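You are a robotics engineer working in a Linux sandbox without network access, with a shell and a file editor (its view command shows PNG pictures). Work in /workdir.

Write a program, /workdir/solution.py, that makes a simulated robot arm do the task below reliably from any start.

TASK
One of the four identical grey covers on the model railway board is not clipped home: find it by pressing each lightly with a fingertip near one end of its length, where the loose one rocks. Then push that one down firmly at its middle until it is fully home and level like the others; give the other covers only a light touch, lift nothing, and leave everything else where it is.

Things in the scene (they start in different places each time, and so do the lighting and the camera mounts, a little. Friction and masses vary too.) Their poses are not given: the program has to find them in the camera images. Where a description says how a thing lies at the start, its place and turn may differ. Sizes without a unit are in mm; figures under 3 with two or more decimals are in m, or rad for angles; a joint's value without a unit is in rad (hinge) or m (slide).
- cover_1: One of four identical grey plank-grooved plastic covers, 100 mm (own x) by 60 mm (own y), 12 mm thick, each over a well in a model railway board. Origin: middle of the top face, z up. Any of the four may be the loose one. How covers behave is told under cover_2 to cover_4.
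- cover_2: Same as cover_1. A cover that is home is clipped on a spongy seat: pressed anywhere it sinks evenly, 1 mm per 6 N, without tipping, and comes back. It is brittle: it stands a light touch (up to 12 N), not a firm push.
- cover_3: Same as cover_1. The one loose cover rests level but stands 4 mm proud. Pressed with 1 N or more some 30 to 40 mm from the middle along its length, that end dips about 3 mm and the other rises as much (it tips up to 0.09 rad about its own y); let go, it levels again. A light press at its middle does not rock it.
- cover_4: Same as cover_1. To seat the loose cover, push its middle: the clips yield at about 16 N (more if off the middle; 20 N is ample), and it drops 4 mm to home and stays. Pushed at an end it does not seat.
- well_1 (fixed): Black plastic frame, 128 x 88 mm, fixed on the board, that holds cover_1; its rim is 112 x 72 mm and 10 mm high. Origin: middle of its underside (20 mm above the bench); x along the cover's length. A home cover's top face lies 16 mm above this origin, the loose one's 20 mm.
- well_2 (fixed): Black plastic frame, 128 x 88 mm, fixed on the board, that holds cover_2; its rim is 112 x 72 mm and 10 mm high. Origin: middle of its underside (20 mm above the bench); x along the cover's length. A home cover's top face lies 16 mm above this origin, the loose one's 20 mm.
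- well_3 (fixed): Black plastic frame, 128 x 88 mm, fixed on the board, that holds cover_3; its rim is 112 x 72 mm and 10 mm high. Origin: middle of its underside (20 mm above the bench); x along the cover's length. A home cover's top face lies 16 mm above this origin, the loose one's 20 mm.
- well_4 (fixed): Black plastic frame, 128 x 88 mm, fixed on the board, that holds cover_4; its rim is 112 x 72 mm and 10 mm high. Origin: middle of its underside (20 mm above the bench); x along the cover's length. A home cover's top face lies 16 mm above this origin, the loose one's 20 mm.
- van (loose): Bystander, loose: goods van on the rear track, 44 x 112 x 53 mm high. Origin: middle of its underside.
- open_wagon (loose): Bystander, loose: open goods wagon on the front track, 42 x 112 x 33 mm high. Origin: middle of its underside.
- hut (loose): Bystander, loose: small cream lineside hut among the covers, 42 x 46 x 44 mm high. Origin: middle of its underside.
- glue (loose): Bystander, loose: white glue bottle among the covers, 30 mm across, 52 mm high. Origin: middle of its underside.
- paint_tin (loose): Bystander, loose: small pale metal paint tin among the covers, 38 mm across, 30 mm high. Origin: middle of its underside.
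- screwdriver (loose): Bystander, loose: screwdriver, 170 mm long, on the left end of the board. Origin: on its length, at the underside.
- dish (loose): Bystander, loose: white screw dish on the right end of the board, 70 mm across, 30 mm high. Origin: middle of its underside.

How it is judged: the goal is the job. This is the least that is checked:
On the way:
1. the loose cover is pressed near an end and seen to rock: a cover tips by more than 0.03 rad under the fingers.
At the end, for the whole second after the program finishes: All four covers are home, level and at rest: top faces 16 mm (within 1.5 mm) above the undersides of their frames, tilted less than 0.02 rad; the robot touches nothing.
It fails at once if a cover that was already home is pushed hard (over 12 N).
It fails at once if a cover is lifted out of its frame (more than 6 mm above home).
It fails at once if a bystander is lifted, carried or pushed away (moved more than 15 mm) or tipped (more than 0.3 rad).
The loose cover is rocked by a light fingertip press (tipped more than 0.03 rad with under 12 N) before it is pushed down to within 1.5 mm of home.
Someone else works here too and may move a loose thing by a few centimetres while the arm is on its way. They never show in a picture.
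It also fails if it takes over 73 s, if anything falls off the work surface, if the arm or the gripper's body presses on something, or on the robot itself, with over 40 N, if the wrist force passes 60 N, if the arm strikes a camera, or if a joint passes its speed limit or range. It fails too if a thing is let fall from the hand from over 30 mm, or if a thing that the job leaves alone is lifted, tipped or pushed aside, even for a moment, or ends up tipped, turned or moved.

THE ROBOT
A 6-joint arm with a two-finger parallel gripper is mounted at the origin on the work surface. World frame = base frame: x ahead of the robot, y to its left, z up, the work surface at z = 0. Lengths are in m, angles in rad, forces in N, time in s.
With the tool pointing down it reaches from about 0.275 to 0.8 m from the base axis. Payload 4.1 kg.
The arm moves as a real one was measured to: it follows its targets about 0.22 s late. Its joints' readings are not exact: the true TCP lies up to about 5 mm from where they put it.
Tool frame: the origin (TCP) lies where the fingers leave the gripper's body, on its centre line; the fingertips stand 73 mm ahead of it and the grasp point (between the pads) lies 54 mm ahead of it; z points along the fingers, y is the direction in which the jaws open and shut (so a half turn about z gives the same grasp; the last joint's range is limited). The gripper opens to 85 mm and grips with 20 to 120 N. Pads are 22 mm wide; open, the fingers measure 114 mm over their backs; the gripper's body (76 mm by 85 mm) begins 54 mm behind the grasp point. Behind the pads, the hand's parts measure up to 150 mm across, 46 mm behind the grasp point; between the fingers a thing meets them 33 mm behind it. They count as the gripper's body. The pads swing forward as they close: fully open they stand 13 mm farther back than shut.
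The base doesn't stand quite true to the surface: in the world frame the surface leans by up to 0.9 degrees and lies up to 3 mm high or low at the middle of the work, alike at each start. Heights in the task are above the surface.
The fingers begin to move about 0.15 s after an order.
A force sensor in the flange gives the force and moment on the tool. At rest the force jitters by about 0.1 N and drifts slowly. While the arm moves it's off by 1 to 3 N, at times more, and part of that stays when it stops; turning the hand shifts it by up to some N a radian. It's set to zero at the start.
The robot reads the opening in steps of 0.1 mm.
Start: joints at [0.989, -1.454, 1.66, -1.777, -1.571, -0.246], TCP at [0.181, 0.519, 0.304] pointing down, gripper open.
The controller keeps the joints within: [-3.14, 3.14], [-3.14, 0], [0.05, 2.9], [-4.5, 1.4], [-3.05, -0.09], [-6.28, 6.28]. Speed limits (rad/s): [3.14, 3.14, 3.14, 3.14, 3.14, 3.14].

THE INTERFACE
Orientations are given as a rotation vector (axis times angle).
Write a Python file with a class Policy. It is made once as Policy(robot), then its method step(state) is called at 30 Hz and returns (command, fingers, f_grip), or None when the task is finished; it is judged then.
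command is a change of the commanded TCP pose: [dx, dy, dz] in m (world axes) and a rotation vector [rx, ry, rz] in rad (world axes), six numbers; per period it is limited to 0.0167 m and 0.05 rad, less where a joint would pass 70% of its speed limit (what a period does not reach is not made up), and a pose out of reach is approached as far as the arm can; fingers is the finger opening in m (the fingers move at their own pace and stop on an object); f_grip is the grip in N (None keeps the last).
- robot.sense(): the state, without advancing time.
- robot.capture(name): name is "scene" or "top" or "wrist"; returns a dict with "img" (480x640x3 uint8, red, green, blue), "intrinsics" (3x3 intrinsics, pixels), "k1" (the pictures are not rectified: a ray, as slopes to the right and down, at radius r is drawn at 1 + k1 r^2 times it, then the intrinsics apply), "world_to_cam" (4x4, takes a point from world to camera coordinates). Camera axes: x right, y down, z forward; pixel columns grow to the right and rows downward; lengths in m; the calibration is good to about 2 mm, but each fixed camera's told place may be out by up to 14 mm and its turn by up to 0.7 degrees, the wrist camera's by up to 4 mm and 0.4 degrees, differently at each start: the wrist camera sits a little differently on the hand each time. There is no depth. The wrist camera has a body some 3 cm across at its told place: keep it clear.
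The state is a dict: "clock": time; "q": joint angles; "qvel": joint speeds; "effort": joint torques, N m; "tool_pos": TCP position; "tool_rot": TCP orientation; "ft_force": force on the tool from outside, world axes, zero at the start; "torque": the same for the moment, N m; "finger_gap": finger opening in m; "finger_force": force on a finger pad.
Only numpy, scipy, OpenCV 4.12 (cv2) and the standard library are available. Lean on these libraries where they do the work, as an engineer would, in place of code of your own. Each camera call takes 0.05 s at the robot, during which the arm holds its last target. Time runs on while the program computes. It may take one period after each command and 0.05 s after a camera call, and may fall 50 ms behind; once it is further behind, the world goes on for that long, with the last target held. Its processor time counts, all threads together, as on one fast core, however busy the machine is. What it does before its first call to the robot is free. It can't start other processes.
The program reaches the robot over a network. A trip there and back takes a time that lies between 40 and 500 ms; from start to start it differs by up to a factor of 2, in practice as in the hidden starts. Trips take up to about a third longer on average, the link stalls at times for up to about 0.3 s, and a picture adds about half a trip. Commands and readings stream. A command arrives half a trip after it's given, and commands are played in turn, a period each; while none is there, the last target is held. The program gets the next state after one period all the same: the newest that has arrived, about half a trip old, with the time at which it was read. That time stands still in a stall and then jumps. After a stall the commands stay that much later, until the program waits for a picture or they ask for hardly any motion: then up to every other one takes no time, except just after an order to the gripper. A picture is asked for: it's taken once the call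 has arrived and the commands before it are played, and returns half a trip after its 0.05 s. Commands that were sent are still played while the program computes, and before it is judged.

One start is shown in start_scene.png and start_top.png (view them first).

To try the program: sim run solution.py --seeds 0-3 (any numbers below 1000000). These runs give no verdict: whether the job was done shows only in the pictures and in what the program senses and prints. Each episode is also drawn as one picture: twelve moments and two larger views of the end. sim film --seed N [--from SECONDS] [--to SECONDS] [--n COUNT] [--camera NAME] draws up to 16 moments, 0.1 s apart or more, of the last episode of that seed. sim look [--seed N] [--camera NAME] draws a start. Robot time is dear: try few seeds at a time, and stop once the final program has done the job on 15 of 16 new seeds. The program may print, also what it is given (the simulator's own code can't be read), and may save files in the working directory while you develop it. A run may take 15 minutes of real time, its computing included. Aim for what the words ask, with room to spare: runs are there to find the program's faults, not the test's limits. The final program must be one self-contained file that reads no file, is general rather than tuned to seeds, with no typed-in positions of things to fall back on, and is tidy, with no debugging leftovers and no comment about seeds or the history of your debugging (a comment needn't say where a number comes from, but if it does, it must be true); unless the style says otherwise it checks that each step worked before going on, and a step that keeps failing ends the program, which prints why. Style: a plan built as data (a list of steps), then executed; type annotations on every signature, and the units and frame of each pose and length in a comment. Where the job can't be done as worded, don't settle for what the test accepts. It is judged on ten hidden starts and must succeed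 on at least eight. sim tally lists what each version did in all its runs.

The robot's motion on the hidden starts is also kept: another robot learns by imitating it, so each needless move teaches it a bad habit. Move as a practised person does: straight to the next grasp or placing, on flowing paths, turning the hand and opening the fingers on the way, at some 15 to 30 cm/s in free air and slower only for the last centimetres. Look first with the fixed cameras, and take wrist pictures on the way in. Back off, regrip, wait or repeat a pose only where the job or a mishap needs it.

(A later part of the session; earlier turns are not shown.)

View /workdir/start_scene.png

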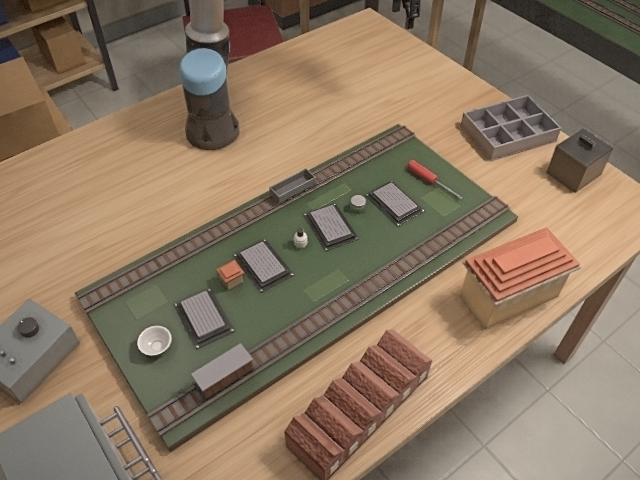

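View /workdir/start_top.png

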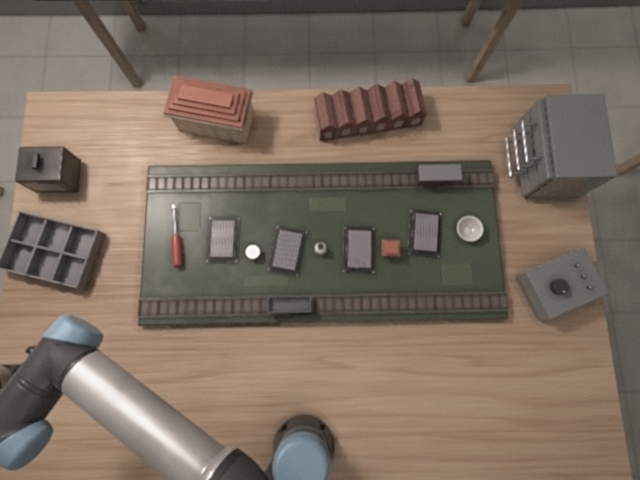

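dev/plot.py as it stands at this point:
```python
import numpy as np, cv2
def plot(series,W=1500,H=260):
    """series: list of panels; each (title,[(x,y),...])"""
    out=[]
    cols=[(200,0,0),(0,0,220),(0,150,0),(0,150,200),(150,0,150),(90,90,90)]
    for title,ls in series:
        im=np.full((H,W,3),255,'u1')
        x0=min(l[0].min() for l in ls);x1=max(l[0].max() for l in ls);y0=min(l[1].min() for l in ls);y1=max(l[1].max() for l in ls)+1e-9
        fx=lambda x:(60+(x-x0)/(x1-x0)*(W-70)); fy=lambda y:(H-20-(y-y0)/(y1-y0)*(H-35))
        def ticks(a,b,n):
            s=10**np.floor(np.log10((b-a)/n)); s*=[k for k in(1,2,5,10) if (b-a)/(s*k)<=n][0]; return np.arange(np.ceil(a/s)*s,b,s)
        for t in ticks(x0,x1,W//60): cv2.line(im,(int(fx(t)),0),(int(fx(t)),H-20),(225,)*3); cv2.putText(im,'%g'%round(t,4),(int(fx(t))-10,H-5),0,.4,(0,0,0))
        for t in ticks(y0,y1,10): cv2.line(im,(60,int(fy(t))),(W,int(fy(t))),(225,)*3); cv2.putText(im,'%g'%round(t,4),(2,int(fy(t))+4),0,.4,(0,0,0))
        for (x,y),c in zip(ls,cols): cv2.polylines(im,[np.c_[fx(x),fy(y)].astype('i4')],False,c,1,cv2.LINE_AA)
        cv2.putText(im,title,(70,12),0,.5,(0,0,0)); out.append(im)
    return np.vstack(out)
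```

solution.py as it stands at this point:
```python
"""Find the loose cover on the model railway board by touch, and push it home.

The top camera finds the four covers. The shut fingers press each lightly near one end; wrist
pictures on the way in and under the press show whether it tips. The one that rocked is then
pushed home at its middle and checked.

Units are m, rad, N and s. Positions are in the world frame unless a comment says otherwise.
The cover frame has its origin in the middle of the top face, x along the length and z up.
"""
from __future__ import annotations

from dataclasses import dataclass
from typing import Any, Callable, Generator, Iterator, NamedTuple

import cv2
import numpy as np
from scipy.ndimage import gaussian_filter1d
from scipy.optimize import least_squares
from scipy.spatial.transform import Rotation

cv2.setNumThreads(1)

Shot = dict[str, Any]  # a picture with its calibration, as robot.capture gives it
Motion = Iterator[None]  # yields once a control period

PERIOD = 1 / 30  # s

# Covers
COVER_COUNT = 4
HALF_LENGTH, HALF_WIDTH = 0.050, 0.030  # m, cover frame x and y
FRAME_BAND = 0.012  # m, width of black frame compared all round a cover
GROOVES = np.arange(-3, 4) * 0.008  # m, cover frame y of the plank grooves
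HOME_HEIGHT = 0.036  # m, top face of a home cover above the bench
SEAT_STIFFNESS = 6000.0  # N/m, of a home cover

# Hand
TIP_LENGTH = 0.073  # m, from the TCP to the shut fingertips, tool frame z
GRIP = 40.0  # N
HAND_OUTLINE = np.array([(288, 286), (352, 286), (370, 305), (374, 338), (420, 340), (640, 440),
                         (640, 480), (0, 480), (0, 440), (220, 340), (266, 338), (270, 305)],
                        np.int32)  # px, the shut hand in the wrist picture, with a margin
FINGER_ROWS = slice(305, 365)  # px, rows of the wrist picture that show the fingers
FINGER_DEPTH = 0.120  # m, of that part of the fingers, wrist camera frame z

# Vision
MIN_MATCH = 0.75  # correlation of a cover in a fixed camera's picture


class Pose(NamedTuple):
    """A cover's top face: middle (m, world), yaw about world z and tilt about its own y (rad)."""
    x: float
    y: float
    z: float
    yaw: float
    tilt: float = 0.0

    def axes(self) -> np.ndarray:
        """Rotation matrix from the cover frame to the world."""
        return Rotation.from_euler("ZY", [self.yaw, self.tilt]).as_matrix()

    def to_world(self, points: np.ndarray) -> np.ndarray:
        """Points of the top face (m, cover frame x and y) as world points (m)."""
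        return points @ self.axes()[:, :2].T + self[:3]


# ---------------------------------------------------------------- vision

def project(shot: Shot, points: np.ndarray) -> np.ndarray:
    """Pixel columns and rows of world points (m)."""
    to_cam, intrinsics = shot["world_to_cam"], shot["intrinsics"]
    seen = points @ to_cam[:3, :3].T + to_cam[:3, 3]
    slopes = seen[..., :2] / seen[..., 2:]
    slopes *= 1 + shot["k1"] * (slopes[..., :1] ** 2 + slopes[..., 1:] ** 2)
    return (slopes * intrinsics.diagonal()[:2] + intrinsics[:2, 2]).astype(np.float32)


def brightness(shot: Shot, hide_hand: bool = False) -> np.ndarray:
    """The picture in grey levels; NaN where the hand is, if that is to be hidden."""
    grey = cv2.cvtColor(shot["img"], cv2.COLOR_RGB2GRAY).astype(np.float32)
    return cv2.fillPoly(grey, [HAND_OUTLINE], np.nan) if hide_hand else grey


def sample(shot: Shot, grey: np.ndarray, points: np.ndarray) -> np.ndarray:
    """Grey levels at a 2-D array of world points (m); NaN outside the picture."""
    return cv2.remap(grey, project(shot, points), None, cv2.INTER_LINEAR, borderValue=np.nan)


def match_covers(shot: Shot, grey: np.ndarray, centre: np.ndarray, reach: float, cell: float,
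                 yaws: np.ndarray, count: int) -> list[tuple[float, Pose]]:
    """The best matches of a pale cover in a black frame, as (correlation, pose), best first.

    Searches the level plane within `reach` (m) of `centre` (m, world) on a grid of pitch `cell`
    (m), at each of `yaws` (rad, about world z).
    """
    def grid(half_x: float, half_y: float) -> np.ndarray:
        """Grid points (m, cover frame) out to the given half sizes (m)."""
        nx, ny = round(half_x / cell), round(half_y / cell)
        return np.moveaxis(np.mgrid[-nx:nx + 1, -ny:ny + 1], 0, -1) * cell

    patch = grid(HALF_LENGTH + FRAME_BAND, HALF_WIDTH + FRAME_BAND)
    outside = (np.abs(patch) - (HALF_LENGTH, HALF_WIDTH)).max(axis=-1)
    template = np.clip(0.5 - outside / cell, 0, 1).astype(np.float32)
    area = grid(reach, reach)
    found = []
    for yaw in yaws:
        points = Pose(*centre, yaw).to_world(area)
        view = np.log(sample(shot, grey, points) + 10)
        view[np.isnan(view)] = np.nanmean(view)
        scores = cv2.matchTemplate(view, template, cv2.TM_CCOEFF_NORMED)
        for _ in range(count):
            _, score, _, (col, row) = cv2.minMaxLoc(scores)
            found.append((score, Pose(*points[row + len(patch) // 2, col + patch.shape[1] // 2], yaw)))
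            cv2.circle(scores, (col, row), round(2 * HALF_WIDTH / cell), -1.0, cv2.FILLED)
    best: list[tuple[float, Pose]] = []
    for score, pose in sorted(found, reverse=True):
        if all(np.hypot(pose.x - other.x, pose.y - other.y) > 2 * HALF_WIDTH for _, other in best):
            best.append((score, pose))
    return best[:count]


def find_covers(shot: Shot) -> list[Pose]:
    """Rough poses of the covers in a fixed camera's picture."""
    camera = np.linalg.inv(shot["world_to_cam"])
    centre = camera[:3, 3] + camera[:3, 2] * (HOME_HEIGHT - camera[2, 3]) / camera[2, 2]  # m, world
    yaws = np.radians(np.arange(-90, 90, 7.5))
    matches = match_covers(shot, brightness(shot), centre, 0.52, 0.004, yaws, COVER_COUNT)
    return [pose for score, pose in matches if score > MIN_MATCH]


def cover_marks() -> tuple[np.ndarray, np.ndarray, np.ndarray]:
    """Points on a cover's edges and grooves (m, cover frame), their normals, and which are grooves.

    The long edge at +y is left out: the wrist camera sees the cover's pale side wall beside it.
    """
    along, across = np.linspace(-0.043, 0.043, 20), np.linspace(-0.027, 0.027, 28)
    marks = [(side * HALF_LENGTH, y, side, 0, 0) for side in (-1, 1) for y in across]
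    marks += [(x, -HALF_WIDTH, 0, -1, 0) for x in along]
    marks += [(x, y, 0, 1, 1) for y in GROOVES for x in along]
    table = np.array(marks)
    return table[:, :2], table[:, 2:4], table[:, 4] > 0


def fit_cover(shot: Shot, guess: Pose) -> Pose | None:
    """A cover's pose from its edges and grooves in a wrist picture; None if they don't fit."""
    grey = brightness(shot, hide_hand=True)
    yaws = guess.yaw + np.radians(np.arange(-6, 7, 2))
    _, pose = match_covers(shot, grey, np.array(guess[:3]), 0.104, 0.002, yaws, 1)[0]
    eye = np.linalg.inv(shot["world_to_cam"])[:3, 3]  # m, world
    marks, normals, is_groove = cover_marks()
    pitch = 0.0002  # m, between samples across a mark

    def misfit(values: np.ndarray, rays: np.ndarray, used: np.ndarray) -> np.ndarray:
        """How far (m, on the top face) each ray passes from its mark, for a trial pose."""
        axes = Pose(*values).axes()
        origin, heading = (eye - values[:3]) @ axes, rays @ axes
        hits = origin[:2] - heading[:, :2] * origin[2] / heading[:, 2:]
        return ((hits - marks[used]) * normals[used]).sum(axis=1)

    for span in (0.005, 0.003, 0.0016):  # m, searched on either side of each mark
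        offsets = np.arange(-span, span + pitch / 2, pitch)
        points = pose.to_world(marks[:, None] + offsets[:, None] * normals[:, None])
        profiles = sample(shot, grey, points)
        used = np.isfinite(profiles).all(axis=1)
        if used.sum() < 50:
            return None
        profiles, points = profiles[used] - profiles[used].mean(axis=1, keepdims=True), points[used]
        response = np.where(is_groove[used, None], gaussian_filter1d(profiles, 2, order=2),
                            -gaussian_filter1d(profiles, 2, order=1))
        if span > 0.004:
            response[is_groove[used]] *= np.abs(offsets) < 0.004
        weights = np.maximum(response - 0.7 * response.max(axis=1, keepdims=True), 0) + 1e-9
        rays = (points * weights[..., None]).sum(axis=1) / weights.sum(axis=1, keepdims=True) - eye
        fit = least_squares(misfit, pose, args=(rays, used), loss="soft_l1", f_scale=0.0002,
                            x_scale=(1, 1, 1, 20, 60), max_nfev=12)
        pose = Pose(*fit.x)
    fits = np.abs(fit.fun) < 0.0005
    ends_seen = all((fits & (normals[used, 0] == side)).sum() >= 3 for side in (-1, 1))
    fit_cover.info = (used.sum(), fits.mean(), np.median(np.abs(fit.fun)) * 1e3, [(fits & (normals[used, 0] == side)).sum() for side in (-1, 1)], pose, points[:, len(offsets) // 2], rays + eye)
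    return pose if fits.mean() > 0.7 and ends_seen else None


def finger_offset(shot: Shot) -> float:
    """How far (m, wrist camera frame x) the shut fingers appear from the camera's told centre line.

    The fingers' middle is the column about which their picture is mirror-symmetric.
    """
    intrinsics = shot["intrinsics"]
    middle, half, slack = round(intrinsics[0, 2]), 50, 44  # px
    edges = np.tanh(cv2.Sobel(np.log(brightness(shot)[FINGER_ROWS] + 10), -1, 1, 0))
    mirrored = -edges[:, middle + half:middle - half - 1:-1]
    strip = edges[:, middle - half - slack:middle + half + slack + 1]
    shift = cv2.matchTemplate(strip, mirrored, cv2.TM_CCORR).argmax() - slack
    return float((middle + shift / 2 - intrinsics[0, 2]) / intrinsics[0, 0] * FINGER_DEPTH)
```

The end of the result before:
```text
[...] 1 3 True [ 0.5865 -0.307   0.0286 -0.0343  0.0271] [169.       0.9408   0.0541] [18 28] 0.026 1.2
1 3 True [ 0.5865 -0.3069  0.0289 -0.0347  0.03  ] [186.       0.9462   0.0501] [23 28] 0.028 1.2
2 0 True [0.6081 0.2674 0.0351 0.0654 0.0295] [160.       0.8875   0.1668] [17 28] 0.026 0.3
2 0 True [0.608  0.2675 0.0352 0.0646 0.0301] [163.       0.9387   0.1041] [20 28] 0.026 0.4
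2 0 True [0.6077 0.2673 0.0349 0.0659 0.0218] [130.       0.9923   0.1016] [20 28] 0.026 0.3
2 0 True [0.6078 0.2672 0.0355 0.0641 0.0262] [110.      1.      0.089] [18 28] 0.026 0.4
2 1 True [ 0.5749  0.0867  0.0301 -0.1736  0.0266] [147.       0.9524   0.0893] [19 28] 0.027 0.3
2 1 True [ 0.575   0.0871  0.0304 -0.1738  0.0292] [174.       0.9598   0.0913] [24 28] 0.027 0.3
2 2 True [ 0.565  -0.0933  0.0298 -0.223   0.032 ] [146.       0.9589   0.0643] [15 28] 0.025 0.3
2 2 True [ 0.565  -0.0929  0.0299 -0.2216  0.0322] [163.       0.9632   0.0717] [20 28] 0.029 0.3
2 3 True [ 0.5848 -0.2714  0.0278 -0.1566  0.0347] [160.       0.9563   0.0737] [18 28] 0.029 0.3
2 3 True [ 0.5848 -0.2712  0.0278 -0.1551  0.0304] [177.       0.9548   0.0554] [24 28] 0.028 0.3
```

```bash
cd /workdir; python3 - <<'E'
s=open('solution.py').read()
s=s.replace('''    fit_cover.info = (used.sum(), fits.mean(), np.median(np.abs(fit.fun)) * 1e3, [(fits & (normals[used, 0] == side)).sum() for side in (-1, 1)], pose, points[:, len(offsets) // 2], rays + eye)
''','')
s=s.replace('''    ends_seen = all((fits & (normals[used, 0] == side)).sum() >= 3 for side in (-1, 1))
    return pose if fits.mean() > 0.7 and ends_seen else None''','''    edges_seen = all(fits[normals[used] @ side > 0.5].sum() >= 4 for side in ((1, 0), (0, -1)))
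    return pose if fits.mean() > 0.7 and edges_seen else None''')
s=s.replace('''        if span > 0.004:
            response[is_groove[used]] *= np.abs(offsets) < 0.004
''','').replace('(0.005, 0.003, 0.0016)','(0.004, 0.0024, 0.0016)')
s=s.replace("from scipy.spatial.transform","from scipy.signal.windows import tukey\nfrom scipy.spatial.transform")
s=s.replace("FINGER_ROWS = slice(305, 365)","FINGER_ROWS = slice(305, 400)").replace("FINGER_DEPTH = 0.120","FINGER_DEPTH = 0.105").replace("round(intrinsics[0, 2]), 50, 44","round(intrinsics[0, 2]), 170, 48")
s=s.replace('''# Vision
''','''# Motion
CRUISE = 0.27  # m/s, in free air
RAMP = 0.4  # s, to reach that speed
CLEARANCE = 0.060  # m, fingertips over the covers while travelling; bystanders reach 0.037
FIRST_GAP = 0.007  # m, above a cover where the slow descent begins, before the first touch
KNOWN_GAP = 0.0015  # m, the same once a touch has tied the camera's heights to the fingertips
SEARCH_DEPTH = 0.010  # m, below a cover's expected top where a descent gives up

# Pressing
PRESS_SPOT = -0.037  # m, cover frame x of the light press: the end nearer the robot
LIGHT, LIGHT_CAP = 3.5, 7.0  # N, a light press ends at the first and is bounded by the second
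FIRM_CAP = 26.0  # N, bound on the push that seats the cover
ROCKING = 0.04  # rad, change of tilt under a light press that marks the loose cover
TRIES = 3

# Vision
''')
s+='''

# ---------------------------------------------------------------- arm

class StepFailed(Exception):
    """A step of the plan did not work; the message says why."""


class Arm:
    """The hand, pointing down with shut fingers.

    Its poses are arrays [x, y, z, yaw]: the fingertips (m, world) and the heading of the tool's
    x axis about world z (rad). Free-air moves are smooth strokes that may overlap and add up.
    """

    def __init__(self, state: dict[str, Any]) -> None:
        self.state = state
        heading = Rotation.from_rotvec(state["tool_rot"]).as_matrix()[:, 0]
        self.target = np.append(self.tip, np.arctan2(heading[1], heading[0]))  # commanded pose
        self.queue = np.zeros((0, 4))  # changes of the target, one for each period to come
        self.force_zero = 0.0  # N, world z, reading with nothing touched

    @property
    def tip(self) -> np.ndarray:
        """Measured place of the fingertips (m, world)."""
        return self.state["tool_pos"] - (0, 0, TIP_LENGTH)

    @property
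    def force(self) -> float:
        """Upward force on the fingertips (N)."""
        return float(self.state["ft_force"][2] - self.force_zero)

    @property
    def goal(self) -> np.ndarray:
        """The pose in which the queued strokes end."""
        return self.target + self.queue.sum(axis=0)

    def stroke(self, change: np.ndarray, duration: float, delay: float = 0.0) -> None:
        """Queue a smooth change of pose that starts after `delay` (s) and takes `duration` (s)."""
        first, count = round(delay / PERIOD), round(duration / PERIOD)
        shares = tukey(count + 2, min(1.0, 2 * RAMP / duration))[1:-1]
        self.queue = np.pad(self.queue, ((0, max(0, first + count - len(self.queue))), (0, 0)))
        self.queue[first:first + count] += np.outer(shares / shares.sum(), change)

    def play(self, duration: float | None = None) -> Motion:
        """Follow the queued strokes for `duration` (s), or to their end."""
        for _ in range(len(self.queue) if duration is None else round(duration / PERIOD)):
            self.target = self.target + self.queue[:1].sum(axis=0)
            self.queue = self.queue[1:]
            yield

    def feed(self, cap: float) -> None:
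        """Lower the target as far as it can go with the force on a home cover under `cap` (N).

        The bound comes from one reading of height and force, so it holds however late that is.
        """
        lowest = self.tip[2] - (cap - max(self.force, 0.0)) / SEAT_STIFFNESS  # m, world z
        self.target = self.target + (0, 0, np.clip(lowest - self.target[2], -0.0004, 0.0), 0)


def upward(height: float) -> np.ndarray:
    """A change of hand pose by `height` (m) along world z."""
    return np.array([0.0, 0.0, height, 0.0])


# ---------------------------------------------------------------- the job

@dataclass
class Cover:
    """What is known about one cover."""
    name: str
    pose: Pose  # at rest, as last seen
    rock: float = 0.0  # rad, how far its pressed end tipped down under the light press


class Step(NamedTuple):
    """One line of the plan: an action and the cover it is for, if that is known beforehand."""
    action: Callable[..., Motion]
    cover: Cover | None = None


class Policy:
    """Builds the plan from a fixed camera's picture and runs it, one command each period."""

    def __init__(self, robot: Any) -> None:
        self.robot = robot
        self.arm = Arm(robot.sense())
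        self.covers: list[Cover] = []
        self.finger_offsets: list[float] = []  # m, finger_offset of each wrist picture
        self.touch_offset: float | None = None  # m, world z of a top as felt, less as seen
        self.job = self.run()

    def step(self, state: dict[str, Any]) -> tuple[np.ndarray, float, float] | None:
        """The next command, or None when the job has ended."""
        self.arm.state = state
        before = self.arm.target
        try:
            next(self.job)
        except StopIteration:
            return None
        dx, dy, dz, turn = self.arm.target - before
        return np.array([dx, dy, dz, 0.0, 0.0, turn]), 0.0, GRIP

    def run(self) -> Motion:
        self.survey()
        for c in self.covers:
            yield from self.probe(c)
        c = max(self.covers, key=lambda c: c.rock)
        assert c.rock > ROCKING
        yield from self.approach(c, 0.0)
        yield from self.touch(c)
        z0 = self.arm.tip[2]
        for i in range(150):
            self.arm.feed(FIRM_CAP)
            yield
            if self.arm.tip[2] < z0 - 0.0035 and self.arm.force > 6: break
        print('seat', (z0 - self.arm.tip[2]) * 1e3, self.arm.force)
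        print(c.pose, self.look(c))
        self.arm.stroke(upward(CLEARANCE), 0.7)
        yield from self.arm.play()
        print(self.look(c))

    def survey(self) -> None:
        """Find the four covers with a fixed camera, and order them from the hand's side."""
        for camera in ("top", "scene", "top"):
            poses = find_covers(self.robot.capture(camera))
            if len(poses) == COVER_COUNT:
                poses.sort(key=lambda pose: np.linalg.norm(pose[:2] - self.arm.target[:2]))
                self.covers = [Cover(f"cover {n}", pose) for n, pose in enumerate(poses, 1)]
                return
        raise StepFailed("the fixed cameras don't show four covers")

    def look(self, cover: Cover) -> Pose | None:
        """The cover's pose in a new wrist picture, if it can be made out."""
        shot = self.robot.capture("wrist")
        self.finger_offsets.append(finger_offset(shot))
        return fit_cover(shot, cover.pose)

    def top_height(self, cover: Cover) -> float:
        """World z (m) at which the fingertips are expected to meet the cover."""
        return cover.pose.z + (self.touch_offset or 0.0)

    def pose_over(self, cover: Cover, spot: float, height: float) -> np.ndarray:
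        """The hand pose `height` (m) over `spot` (m, cover frame x), jaws along the cover."""
        offset = np.median(self.finger_offsets) if self.finger_offsets else 0.0
        x, y, _ = cover.pose.to_world(np.array([spot - offset, 0.0]))
        return np.array([x, y, self.top_height(cover) + height, cover.pose.yaw + np.pi / 2])

    def approach(self, cover: Cover, spot: float) -> Motion:
        """Arc over the bystanders to just above `spot` (m, cover frame x), looking on the way in."""
        arm = self.arm
        gap = FIRST_GAP if self.touch_offset is None else KNOWN_GAP
        change = self.pose_over(cover, spot, CLEARANCE) - arm.goal
        rise = max(change[2], 0.0)
        change[2] -= rise
        travel = np.linalg.norm(change[:3]) / CRUISE + RAMP  # s
        delay = 0.13 if rise else 0.0  # s
        arm.stroke(upward(rise), 0.5)
        arm.stroke(change, travel, delay)
        arm.stroke(upward(gap - CLEARANCE), 0.8, delay + travel - 0.3)
        yield from arm.play(delay + travel)
        seen = self.look(cover)
        assert seen
        if not cover.rock and cover is self.covers[0]:
            for other in self.covers[1:]:
                other.pose = other.pose._replace(x=other.pose.x + seen.x - cover.pose.x, y=other.pose.y + seen.y - cover.pose.y)
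        cover.pose = seen
        arm.stroke(self.pose_over(cover, spot, gap) - arm.goal, 0.5)
        yield from arm.play()

    def touch(self, cover: Cover) -> Motion:
        """Descend until the fingertips press lightly on the cover."""
        arm = self.arm
        readings = []
        while arm.tip[2] - arm.target[2] > LIGHT_CAP / SEAT_STIFFNESS:
            readings.append(arm.state["ft_force"][2])
            yield
        arm.force_zero = float(np.median(readings[-6:]))
        held = 0
        while held < 2:
            arm.feed(LIGHT_CAP)
            yield
            held = held + 1 if arm.force > LIGHT else 0
            if arm.tip[2] < self.top_height(cover) - SEARCH_DEPTH:
                raise StepFailed("nothing")

    def probe(self, cover: Cover) -> Motion:
        yield from self.approach(cover, PRESS_SPOT)
        yield from self.touch(cover)
        felt = self.arm.tip[2] + self.arm.force / SEAT_STIFFNESS
        pressed = self.look(cover)
        cover.rock = cover.pose.tilt - pressed.tilt
        print(cover.name, np.round(cover.pose, 4), np.round(pressed, 4), 'rock %.3f felt-seen %.2f' % (cover.rock, (felt - cover.pose.z) * 1e3), np.round(np.array(self.finger_offsets[-2:]) * 1e3, 1))
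        self.touch_offset = felt + (max(cover.rock, 0) * 0.033 if cover.rock > ROCKING else 0) - cover.pose.z
'''
open('solution.py','w').write(s)
E
cat > dev/tail.py <<'E'

import pickle as _pk, os as _os, time as _t
_P = Policy
class _Rob:
    def __init__(s, r): s.r = r; s.shots = []; s.clock=0
    def sense(s): return s.r.sense()
    def capture(s, n):
        c = s.r.capture(n); s.shots.append((n, s.clock, c)); return c
class Policy(_P):
    def __init__(s, robot):
        s._r = _Rob(robot); s._log = []; super().__init__(s._r)
    def step(s, st):
        s._r.clock = st['clock']
        s._log.append(np.r_[st['clock'], s.arm.target[:3], st['tool_pos'] - [0, 0, .073], st['ft_force'], st['torque'], s.arm.force_zero])
        out = None
        try:
            out = super().step(st); return out
        finally:
            if out is None:
                tag = '%06d' % (int(s._r.shots[0][2]['img'].sum()) % 1000000)
                print('log', tag)
                _pk.dump((np.array(s._log), s._r.shots), open('/workdir/dev/L_%s.pkl' % tag, 'wb'))
E
cat > dev/go.sh <<'E'
cd /workdir; cat solution.py dev/tail.py > dev/logged.py; sim run dev/logged.py --seeds $1
E
cat > dev/pl.py <<'E'
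import sys,pickle,numpy as np,cv2
from plot import plot
P=[]
for tag in sys.argv[1:]:
    L,sh=pickle.load(open(f'/workdir/dev/L_{tag}.pkl','rb')); t=L[:,0]
    _,i=np.unique(t,return_index=True); M=L[i]
    v=np.linalg.norm(np.diff(M[:,4:7],axis=0),axis=1)/np.diff(M[:,0])
    z0=L[:,6].min()*1e3
    P+=[(tag+' z',[(t,np.minimum(L[:,3]*1e3,z0+16)),(t,np.minimum(L[:,6]*1e3,z0+16))]),('F',[(t,L[:,7+i]) for i in range(3)]),('speed',[(M[1:,0],v)])]
cv2.imwrite('/workdir/dev/b.png',plot(P,1900,260))
E
bash dev/go.sh 0-1
```

```text
seed 0: stopped at 5.69 s: the program stopped with an error, or used up its computing time (5.69 s, 0.08 s of it while the program computed)
  peaks (forces smoothed over 0.04 s; joint_speed as a share of its limit): {'wrist_N': 4.71, 'joint_speed': 0.17}
  printed:
    Traceback (most recent call last):
      File "/workdir/dev/logged.py", line 417, in step
        out = super().step(st); return out
      File "/workdir/dev/logged.py", line 304, in step
        next(self.job)
        ~~~~^^^^^^^^^^
      File "/workdir/dev/logged.py", line 313, in run
        yield from self.probe(c)
      File "/workdir/dev/logged.py", line 398, in probe
        cover.rock = cover.pose.tilt - pressed.tilt
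                                       ^^^^^^^^^^^^
    AttributeError: 'NoneType' object has no attribute 'tilt'
    log 427492
seed 1: stopped at 2.12 s: the program stopped with an error, or used up its computing time (2.12 s, 0.06 s of it while the program computed)
  peaks (forces smoothed over 0.04 s; joint_speed as a share of its limit): {'wrist_N': 0.91, 'joint_speed': 0.21}
  printed:
    Traceback (most recent call last):
      File "/workdir/dev/logged.py", line 417, in step
        out = super().step(st); return out
      File "/workdir/dev/logged.py", line 304, in step
        next(self.job)
        ~~~~^^^^^^^^^^
      File "/workdir/dev/logged.py", line 313, in run
        yield from self.probe(c)
      File "/workdir/dev/logged.py", line 394, in probe
        yield from self.approach(cover, PRESS_SPOT)
      File "/workdir/dev/logged.py", line 369, in approach
        assert seen
               ^^^^
    AssertionError
    log 577880
seed 0 drawn, picture: /workdir/pics/film_13_0.png
seed 1 drawn, picture: /workdir/pics/film_13_1.png
2 run
```

```bash
cd /workdir; python3 dev/pl.py 427492; python3 - <<'E'
import pickle,cv2,numpy as np
ims=[c['img'] for t in('427492','577880') for n,_,c in pickle.load(open(f'dev/L_{t}.pkl','rb'))[1] if n=='wrist']
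cv2.imwrite('dev/a.png',np.hstack(ims)[...,::-1])
E
```

View /workdir/dev/a.png

View /workdir/dev/b.png

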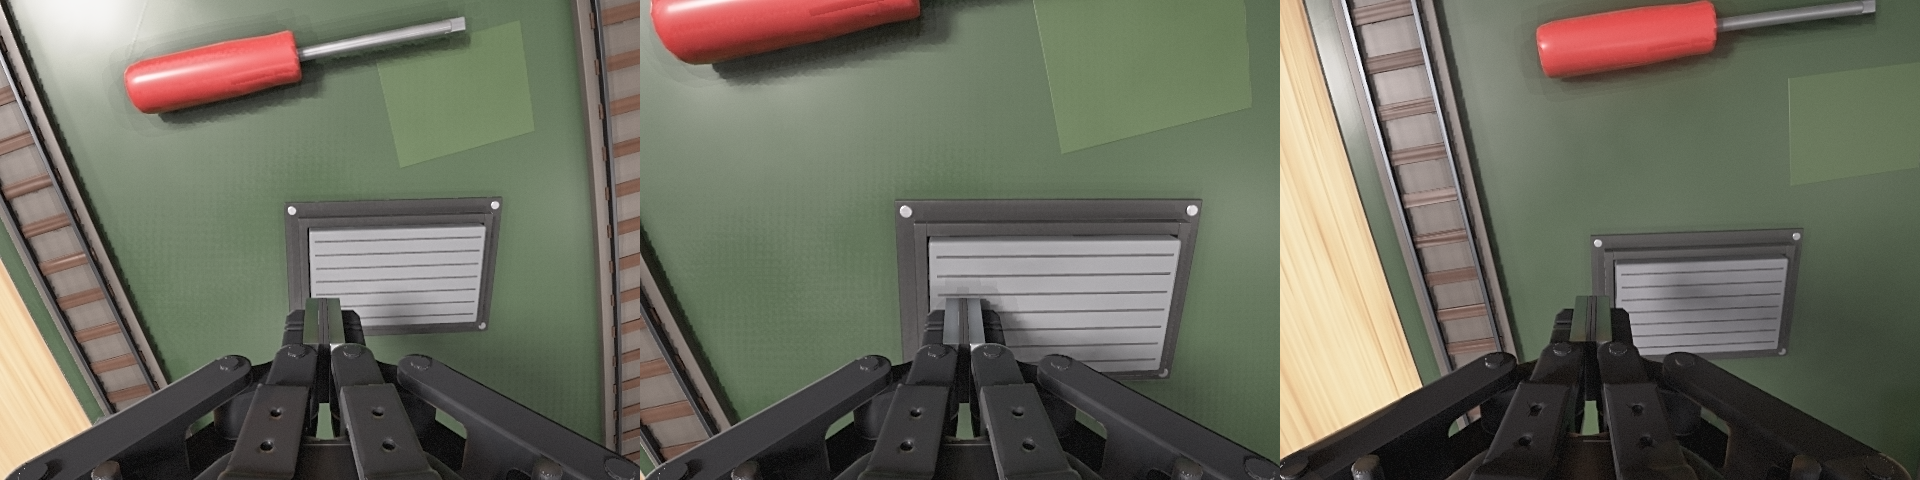

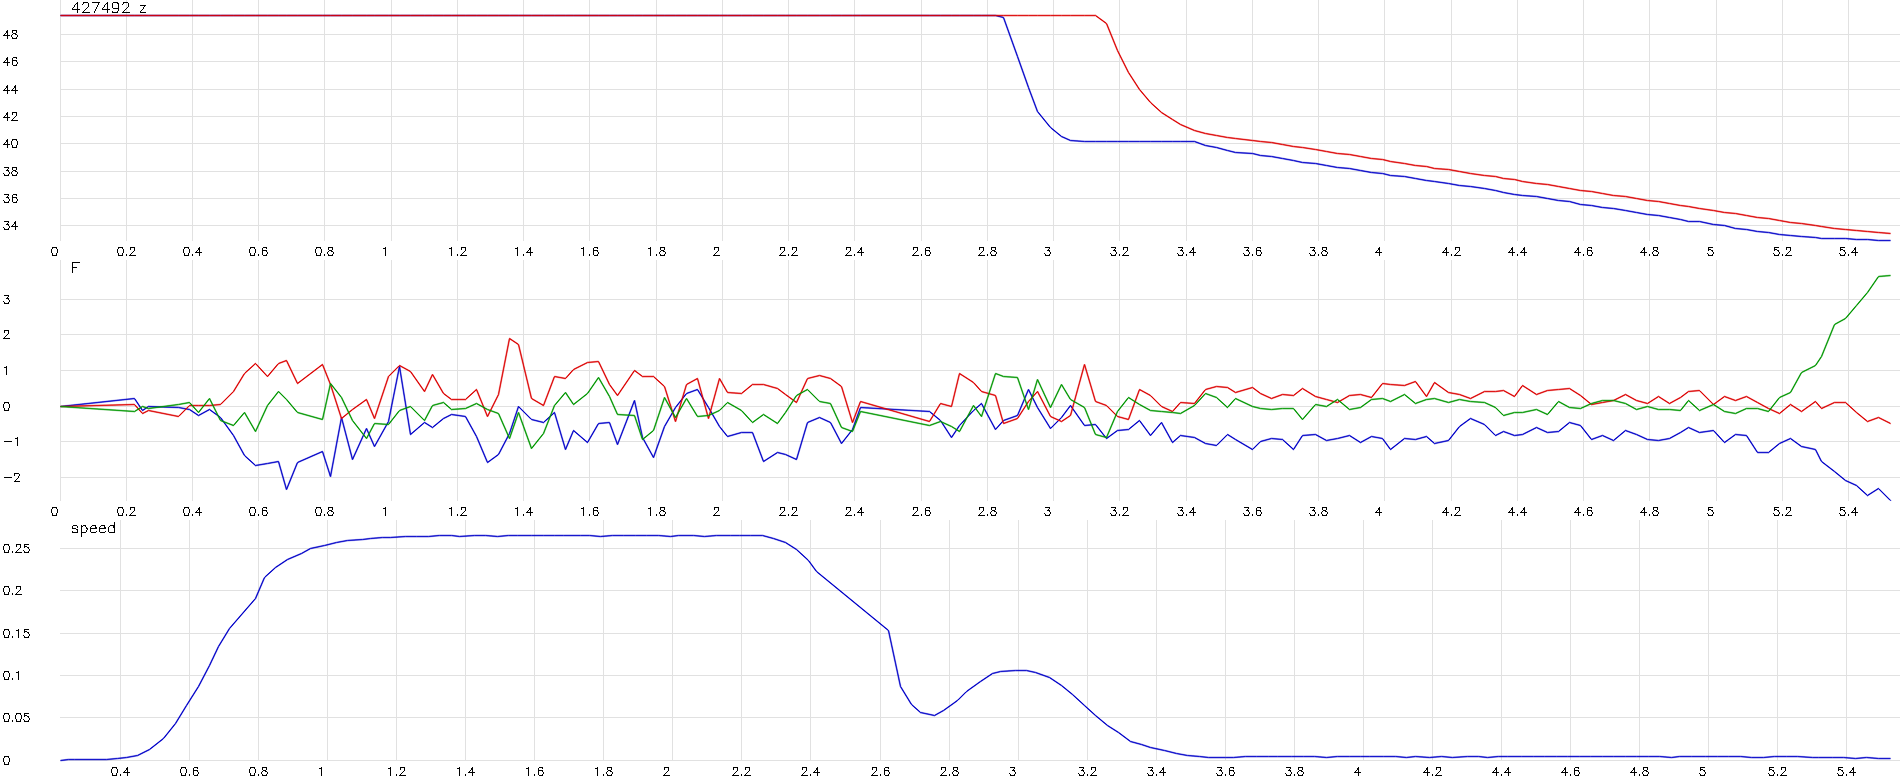

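```bash
cd /workdir; cat > dev/t2.py <<'E'
import sys; sys.path.insert(0,'/workdir')
import pickle,time,numpy as np,cv2
import solution as S
from solution import *
np.set_printoptions(precision=4,suppress=True,linewidth=200)
ls=S.least_squares
def spy(f,p,**k):
    r=ls(f,p,**k); print('   ',np.array(p),'->',r.x,len(r.fun),(np.abs(r.fun)<.0005).mean().round(2),r.nfev); return r
S.least_squares=spy
for t in('427492','577880'):
    sh=pickle.load(open(f'dev/L_{t}.pkl','rb'))[1]
    g=max(find_covers(sh[0][2]),key=lambda p:p.y)
    for n,_,c in sh[1:]:
        print(np.array(g)); p=fit_cover(c,g); print(p,finger_offset(c)); g=p or g
E
python3 dev/t2.py
```

```text
[ 0.5987  0.2271  0.036  -0.2618  0.    ]
    [ 0.588   0.2259  0.036  -0.2618  0.    ] -> [ 0.5893  0.2241  0.0332 -0.2433  0.0279] 170 0.97 12
    [ 0.5893  0.2241  0.0332 -0.2433  0.0279] -> [ 0.5893  0.224   0.0331 -0.2424  0.0252] 175 0.97 3
    [ 0.5893  0.224   0.0331 -0.2424  0.0252] -> [ 0.5893  0.224   0.0331 -0.2424  0.0254] 176 0.97 3
Pose(x=np.float64(0.589295672736767), y=np.float64(0.2240282689280666), z=np.float64(0.03313881384656823), yaw=np.float64(-0.24240477679231795), tilt=np.float64(0.02535001804618691)) 0.0009283899438021304
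[ 0.5893  0.224   0.0331 -0.2424  0.0254]
    [ 0.5897  0.226   0.0331 -0.2075  0.    ] -> [ 0.5896  0.224   0.0332 -0.2451  0.0288] 128 0.95 12
    [ 0.5896  0.224   0.0332 -0.2451  0.0288] -> [ 0.5896  0.224   0.0331 -0.2448  0.0272] 128 1.0 3
    [ 0.5896  0.224   0.0331 -0.2448  0.0272] -> [ 0.5895  0.224   0.0331 -0.2448  0.0271] 129 1.0 3
None 0.0010645137076039297
[ 0.4319  0.2512  0.036  -0.1309  0.    ]
    [ 0.4392  0.2301  0.036  -0.1309  0.    ] -> [ 0.4402  0.23    0.0359 -0.1134  0.0224] 138 0.96 11
    [ 0.4402  0.23    0.0359 -0.1134  0.0224] -> [ 0.4402  0.2299  0.0358 -0.1122  0.0211] 146 0.97 3
    [ 0.4402  0.2299  0.0358 -0.1122  0.0211] -> [ 0.4402  0.2299  0.0358 -0.1123  0.0215] 147 0.97 3
None -0.002610827915044648
```

```bash
cd /workdir; python3 - <<'E'
s=open('solution.py').read()
s=s.replace('''    edges_seen = all(fits[normals[used] @ side > 0.5].sum() >= 4 for side in ((1, 0), (0, -1)))
    return pose if fits.mean() > 0.7 and edges_seen else None''','''    end_seen = fits[normals[used, 0] != 0].sum() >= 12
    return pose if fits.mean() > 0.7 and end_seen else None''')
s=s.replace('''def fit_cover(shot: Shot, guess: Pose) -> Pose | None:
    """A cover's pose from its edges and grooves in a wrist picture; None if they don't fit."""
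    grey = brightness(shot, hide_hand=True)
    yaws = guess.yaw + np.radians(np.arange(-6, 7, 2))
    _, pose = match_covers(shot, grey, np.array(guess[:3]), 0.104, 0.002, yaws, 1)[0]
''','''def fit_cover(shot: Shot, pose: Pose, rough: bool) -> Pose | None:
    """A cover's pose from its edges and grooves in a wrist picture; None if they don't fit.

    `pose` is the first guess: good to some 0.04 m if `rough`, otherwise to a few mm.
    """
    grey = brightness(shot, hide_hand=True)
    if rough:
        yaws = pose.yaw + np.radians(np.arange(-8, 9, 2))
        _, pose = match_covers(shot, grey, np.array(pose[:3]), 0.104, 0.002, yaws, 1)[0]
''')
s=s.replace("def look(self, cover: Cover)","def look(self, cover: Cover, rough: bool = False)").replace("fit_cover(shot, cover.pose)","fit_cover(shot, cover.pose, rough)").replace("seen = self.look(cover)","seen = self.look(cover, True)")
open('solution.py','w').write(s)
E
bash dev/go.sh 0-1 | tee dev/out.txt; python3 dev/pl.py $(awk '/^    log/{print $2}' dev/out.txt)
```

View /workdir/dev/b.png

```text
seed 0: ran (22.7 s, 0.08 s of it while the program computed)
  peaks (forces smoothed over 0.04 s; joint_speed as a share of its limit): {'wrist_N': 17.68, 'joint_speed': 0.29}
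  printed:
    cover 1 [ 0.5893  0.224   0.0331 -0.2424  0.0254] [ 0.5895  0.224   0.0331 -0.2448  0.027 ] rock -0.002 felt-seen 0.94 [0.9 1.1]
    cover 2 [0.5897 0.0319 0.0316 0.1213 0.0244] [0.5899 0.0322 0.0317 0.118  0.0281] rock -0.004 felt-seen 1.22 [1.3 1.2]
    cover 3 [ 0.5704 -0.1263  0.0353 -0.1594  0.034 ] [ 0.5704 -0.1264  0.0346 -0.1617 -0.0569] rock 0.091 felt-seen -2.17 [1.2 1.3]
    cover 4 [ 0.5865 -0.3068  0.0287 -0.0335  0.024 ] [ 0.5867 -0.3065  0.029  -0.037   0.0323] rock -0.008 felt-seen 1.16 [1.2 1.2]
    seat 3.538033265693727 16.318438710400393
    Pose(x=np.float64(0.5697916793828123), y=np.float64(-0.12658307284178205), z=np.float64(0.03464085690073839), yaw=np.float64(-0.15446008006854273), tilt=np.float64(0.019324579817781417)) Pose(x=np.float64(0.5702161303451276), y=np.float64(-0.12707423725309072), z=np.float64(0.030489087779530872), yaw=np.float64(-0.15578801678988186), tilt=np.float64(5.851273037853058e-05))
    Pose(x=np.float64(0.5698762868408763), y=np.float64(-0.12681345101136451), z=np.float64(0.03273756388664104), yaw=np.float64(-0.1542677245943663), tilt=np.float64(0.018503372682975826))
    log 427492
seed 1: ran (21.43 s, 0.06 s of it while the program computed)
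  peaks (forces smoothed over 0.04 s; joint_speed as a share of its limit): {'wrist_N': 17.45, 'joint_speed': 0.25}
  printed:
    cover 1 [ 0.4402  0.2299  0.0358 -0.1123  0.0215] [ 0.4403  0.2295  0.035  -0.115   0.0216] rock -0.000 felt-seen 0.94 [-2.6 -2.3]
    cover 2 [0.4521 0.0584 0.034  0.0229 0.0268] [0.4521 0.0585 0.0338 0.0211 0.0256] rock 0.001 felt-seen 1.66 [-2.3  1.2]
    cover 3 [ 0.4653 -0.1398  0.0362 -0.0187  0.0222] [ 0.4653 -0.1396  0.0358 -0.0209 -0.0635] rock 0.086 felt-seen -1.57 [-2.7 -2.3]
    cover 4 [ 0.4511 -0.31    0.0311 -0.0422  0.0294] [ 0.4507 -0.3096  0.0311 -0.0431  0.026 ] rock 0.003 felt-seen 1.09 [-2.7 -2.6]
    seat 3.60175983929778 16.07941050895728
    Pose(x=np.float64(0.4647275262983884), y=np.float64(-0.13969749961190783), z=np.float64(0.03593998333393785), yaw=np.float64(-0.015704427560559803), tilt=np.float64(0.011061957950639406)) Pose(x=np.float64(0.46507252811823985), y=np.float64(-0.14005670513153973), z=np.float64(0.03174041240884665), yaw=np.float64(-0.016148809340019835), tilt=np.float64(-0.005808065675643179))
    Pose(x=np.float64(0.4648779219837139), y=np.float64(-0.13991833468730402), z=np.float64(0.03385891534790613), yaw=np.float64(-0.014157714172454098), tilt=np.float64(0.011209410874193037))
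    log 577880
seed 0 drawn, picture: /workdir/pics/film_15_0.png
seed 1 drawn, picture: /workdir/pics/film_15_1.png
2 run
```

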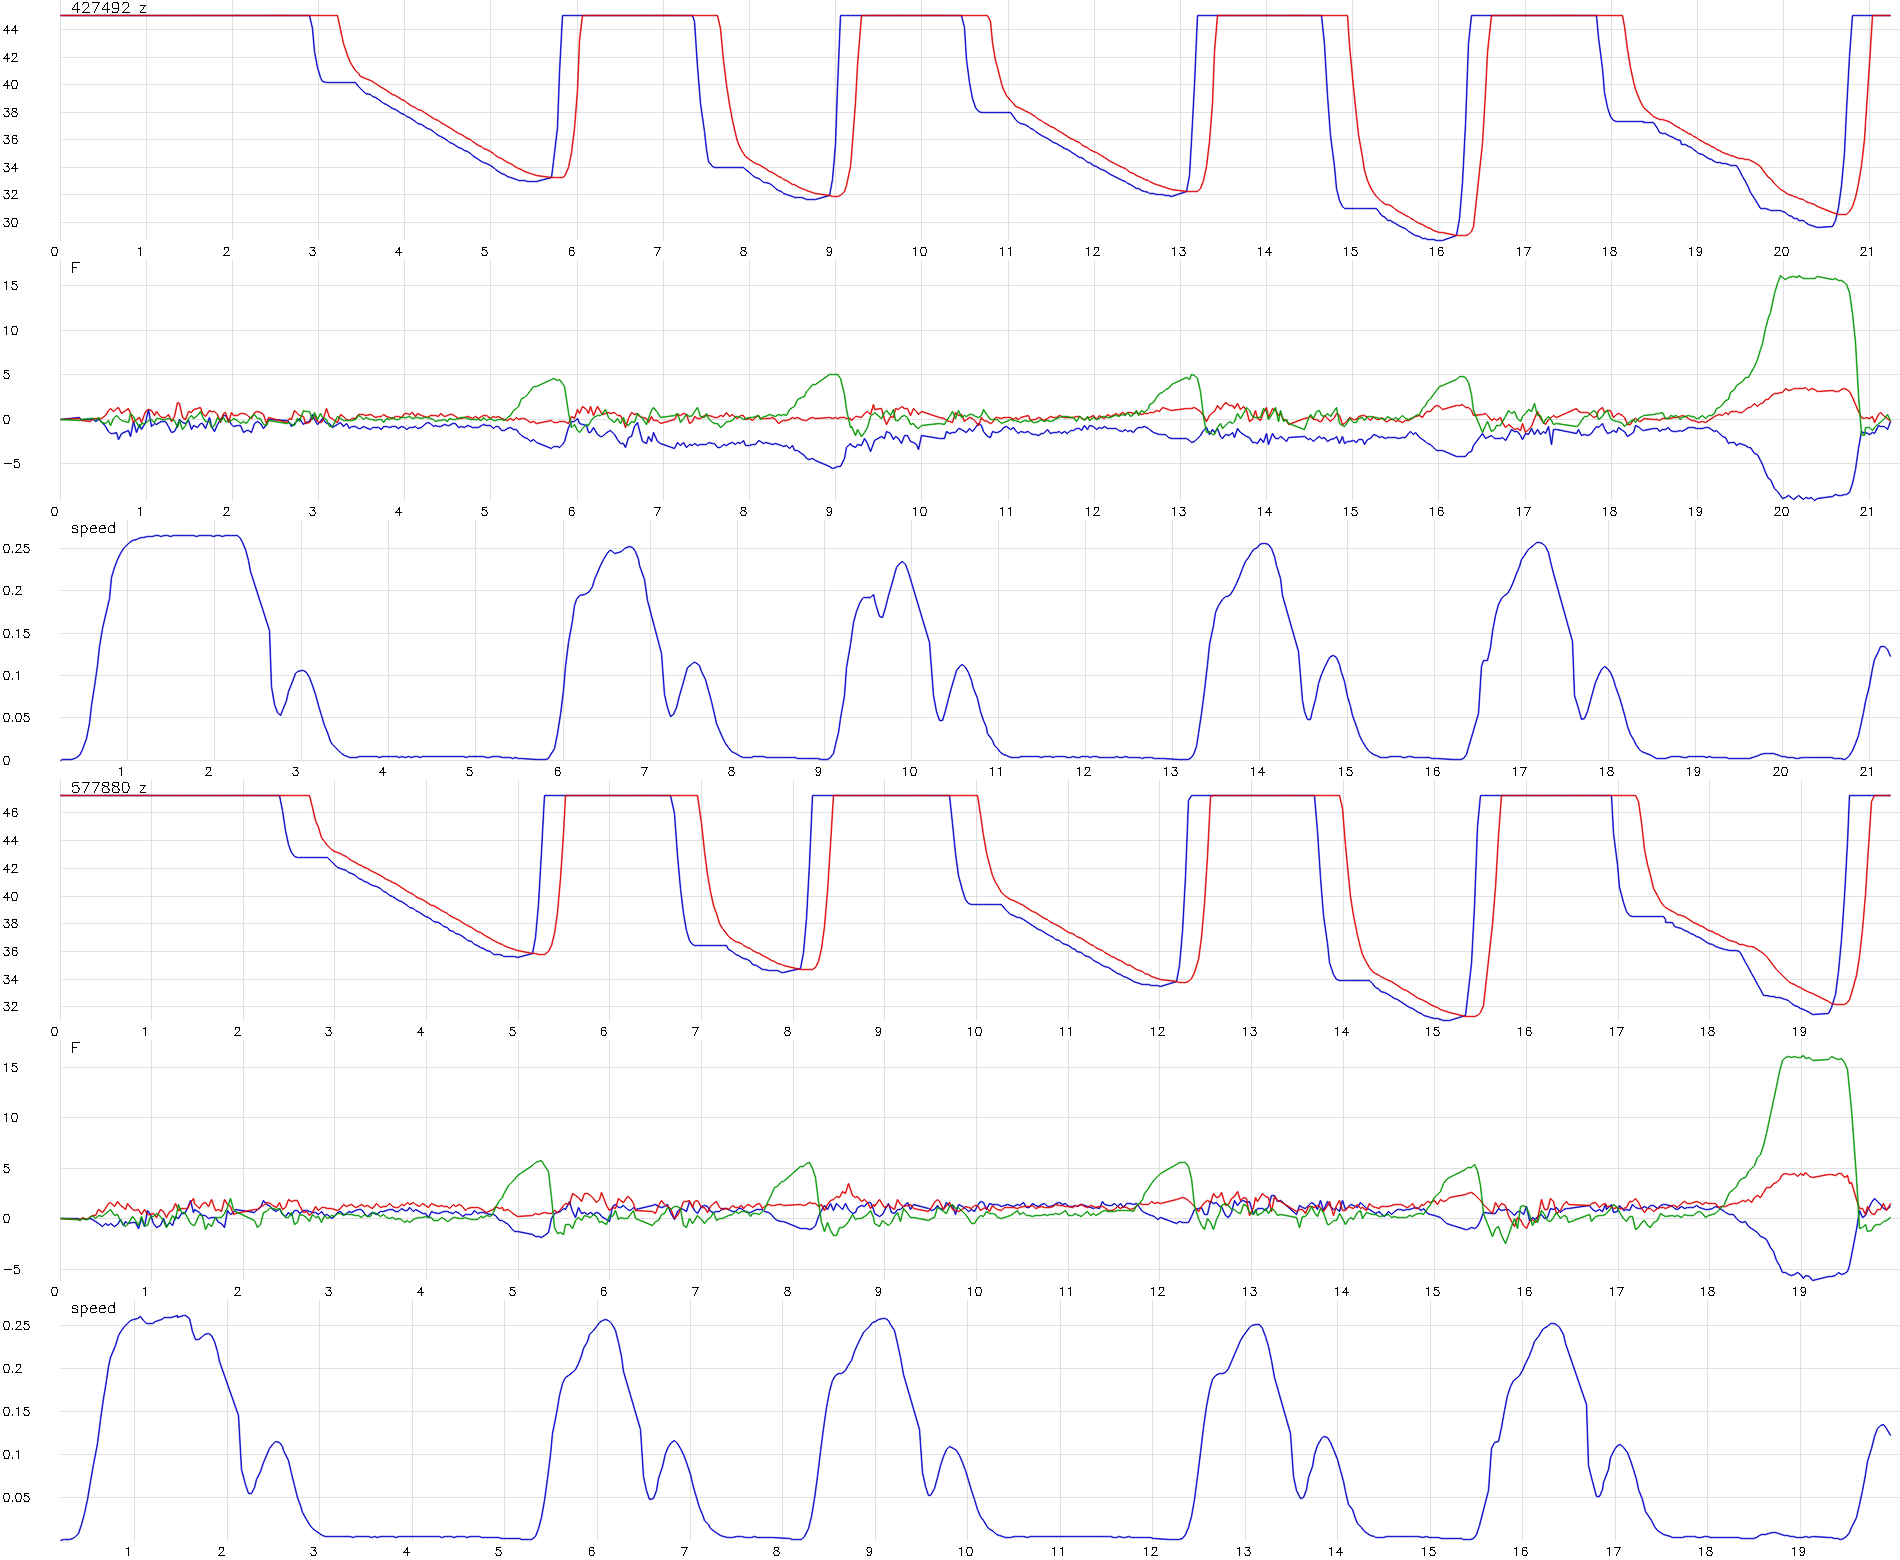

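```bash
cd /workdir; cat > dev/t3.py <<'E'
import sys; sys.path.insert(0,'/workdir')
import pickle,time,numpy as np,cv2
import solution as S
from solution import *
np.set_printoptions(precision=4,suppress=True,linewidth=200)
ls=S.least_squares; last={}
def spy(f,p,**k):
    r=ls(f,p,**k); last['a']=k['args']; last['r']=r; return r
S.least_squares=spy
marks,normals,isg=cover_marks()
D=[]
for t in('427492','577880'):
    sh=pickle.load(open(f'dev/L_{t}.pkl','rb'))[1]
    G=sorted(find_covers(sh[0][2]),key=lambda p:-p.y)
    for (n,_,c),j in zip(sh[1:],[0,0,1,1,2,2,3,3,2,2,2]):
        p=fit_cover(c,G[j],True); G[j]=p
        rays,used=last['a']; eye=np.linalg.inv(c['world_to_cam'])[:3,3]
        def mis(v):
            A=Rotation.from_euler('ZYX',v[3:]).as_matrix(); o=(eye-v[:3])@A;h=rays@A
            return (((o[:2]-h[:,:2]*o[2]/h[:,2:])-marks[used])*normals[used]).sum(1)
        r=ls(mis,np.r_[p,0],loss='soft_l1',f_scale=.0002,x_scale=(1,1,1,20,60,60))
        f=last['r'].fun*1e3; m=marks[used]; n_=normals[used]
        gr=[np.median(f[isg[used]&(np.abs(m[:,1]-y)<1e-4)]) if (isg[used]&(np.abs(m[:,1]-y)<1e-4)).any() else np.nan for y in GROOVES]
        ed=[np.median(f[s]) if s.any() else np.nan for s in (n_[:,0]==-1,n_[:,0]==1,n_[:,1]==-1)]
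        print(j,np.array(p)[2:],r.x[2:],np.round(gr,2),np.round(ed,2))
E
python3 dev/t3.py
```

```text
0 [ 0.0331 -0.2424  0.0254] [ 0.0331 -0.2424  0.0253 -0.0004] [-0.11 -0.09 -0.08 -0.03  0.01  0.01  0.04] [-0.01 -0.01 -0.46]
0 [ 0.0331 -0.2448  0.0271] [ 0.0331 -0.2453  0.0293 -0.0065] [-0.07 -0.04 -0.03 -0.03 -0.01  0.01  0.05] [-0.07 -0.02 -0.45]
1 [0.0315 0.1213 0.0243] [0.0316 0.1213 0.0242 0.0011] [-0.1  -0.06 -0.06 -0.05 -0.01 -0.02  0.04] [-0.   -0.   -0.66]
1 [0.0317 0.118  0.028 ] [ 0.0317  0.1176  0.0295 -0.004 ] [-0.06 -0.05  0.01 -0.06 -0.03  0.01  0.05] [-0.02 -0.01 -0.81]
2 [ 0.0353 -0.1594  0.0341] [ 0.0351 -0.1591  0.0333 -0.005 ] [-0.13 -0.07 -0.04 -0.    0.   -0.    0.02] [-0.03 -0.01 -0.64]
2 [ 0.0346 -0.1617 -0.057 ] [ 0.0347 -0.1631 -0.0519 -0.0081] [-0.15 -0.07 -0.05 -0.03  0.01  0.02  0.08] [-0.08 -0.01   nan]
3 [ 0.0287 -0.0335  0.024 ] [ 0.0288 -0.0337  0.0244  0.0051] [-0.1  -0.11  0.07 -0.08 -0.02 -0.    0.01] [ 0.01 -0.   -0.65]
3 [ 0.029  -0.037   0.0322] [ 0.029  -0.037   0.0324 -0.0005] [ 0.04  0.   -0.02 -0.01 -0.04  0.01  0.03] [-0.01 -0.   -0.78]
2 [ 0.0346 -0.1545  0.0193] [ 0.0346 -0.1545  0.0193 -0.0048] [-0.25 -0.03 -0.01  0.03 -0.04  0.01  0.09] [-0.04 -0.02 -0.58]
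2 [ 0.0305 -0.1558  0.    ] [ 0.0305 -0.1556 -0.0005 -0.0134] [  nan   nan -0.22 -0.09 -0.03  0.01  0.15] [-0.02 -0.03   nan]
2 [ 0.0327 -0.1543  0.0185] [ 0.0327 -0.1543  0.0184 -0.0045] [-0.23 -0.13 -0.06 -0.1   0.01  0.06  0.1 ] [-0.02 -0.02 -0.67]
0 [ 0.0358 -0.1123  0.0215] [ 0.0359 -0.1124  0.0216  0.0014] [ 0.   -0.06 -0.   -0.02  0.01  0.01  0.  ] [ 0.05  0.   -0.61]
0 [ 0.035  -0.1149  0.0215] [ 0.0351 -0.1159  0.025  -0.006 ] [-0.14  0.01 -0.02 -0.05 -0.03  0.01  0.06] [-0.05 -0.02   nan]
1 [0.034  0.0229 0.0267] [ 0.0339  0.023   0.0268 -0.0029] [-0.02 -0.04 -0.07 -0.04 -0.02  0.    0.08] [-0.03 -0.01 -0.63]
1 [0.0338 0.0211 0.0256] [ 0.0338  0.0203  0.0283 -0.0048] [ 0.06 -0.06 -0.06 -0.06 -0.02  0.01  0.04] [-0.03 -0.01   nan]
2 [ 0.0362 -0.0187  0.0221] [ 0.0363 -0.0187  0.0221  0.0007] [ 0.03  0.04 -0.11 -0.07 -0.03  0.04  0.01] [ 0.    0.01 -0.57]
2 [ 0.0358 -0.021  -0.0634] [ 0.0358 -0.0218 -0.0605 -0.0039] [-0.   -0.03 -0.03 -0.01 -0.02  0.    0.05] [-0.02 -0.02   nan]
3 [ 0.0311 -0.0422  0.0293] [ 0.0312 -0.0423  0.0293  0.0016] [ 0.03 -0.02  0.01 -0.02 -0.02 -0.02  0.02] [-0.01  0.   -0.52]
3 [ 0.0311 -0.0431  0.026 ] [ 0.031  -0.0427  0.0246  0.0024] [ 0.02  0.03  0.03  0.01 -0.02 -0.01 -0.01] [0.04 0.01  nan]
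2 [ 0.0359 -0.0157  0.011 ] [ 0.036  -0.0157  0.011   0.0018] [-0.18 -0.14 -0.09 -0.05  0.01  0.06  0.09] [-0.   -0.   -0.57]
2 [ 0.0317 -0.0162 -0.0058] [ 0.0318 -0.0158 -0.0065 -0.0119] [  nan   nan -0.17 -0.05 -0.04  0.01  0.13] [-0.03 -0.03   nan]
2 [ 0.0339 -0.0142  0.0112] [ 0.0339 -0.0142  0.0114  0.0025] [-0.09 -0.02  0.   -0.04 -0.04  0.02  0.09] [ 0.    0.   -0.58]
```

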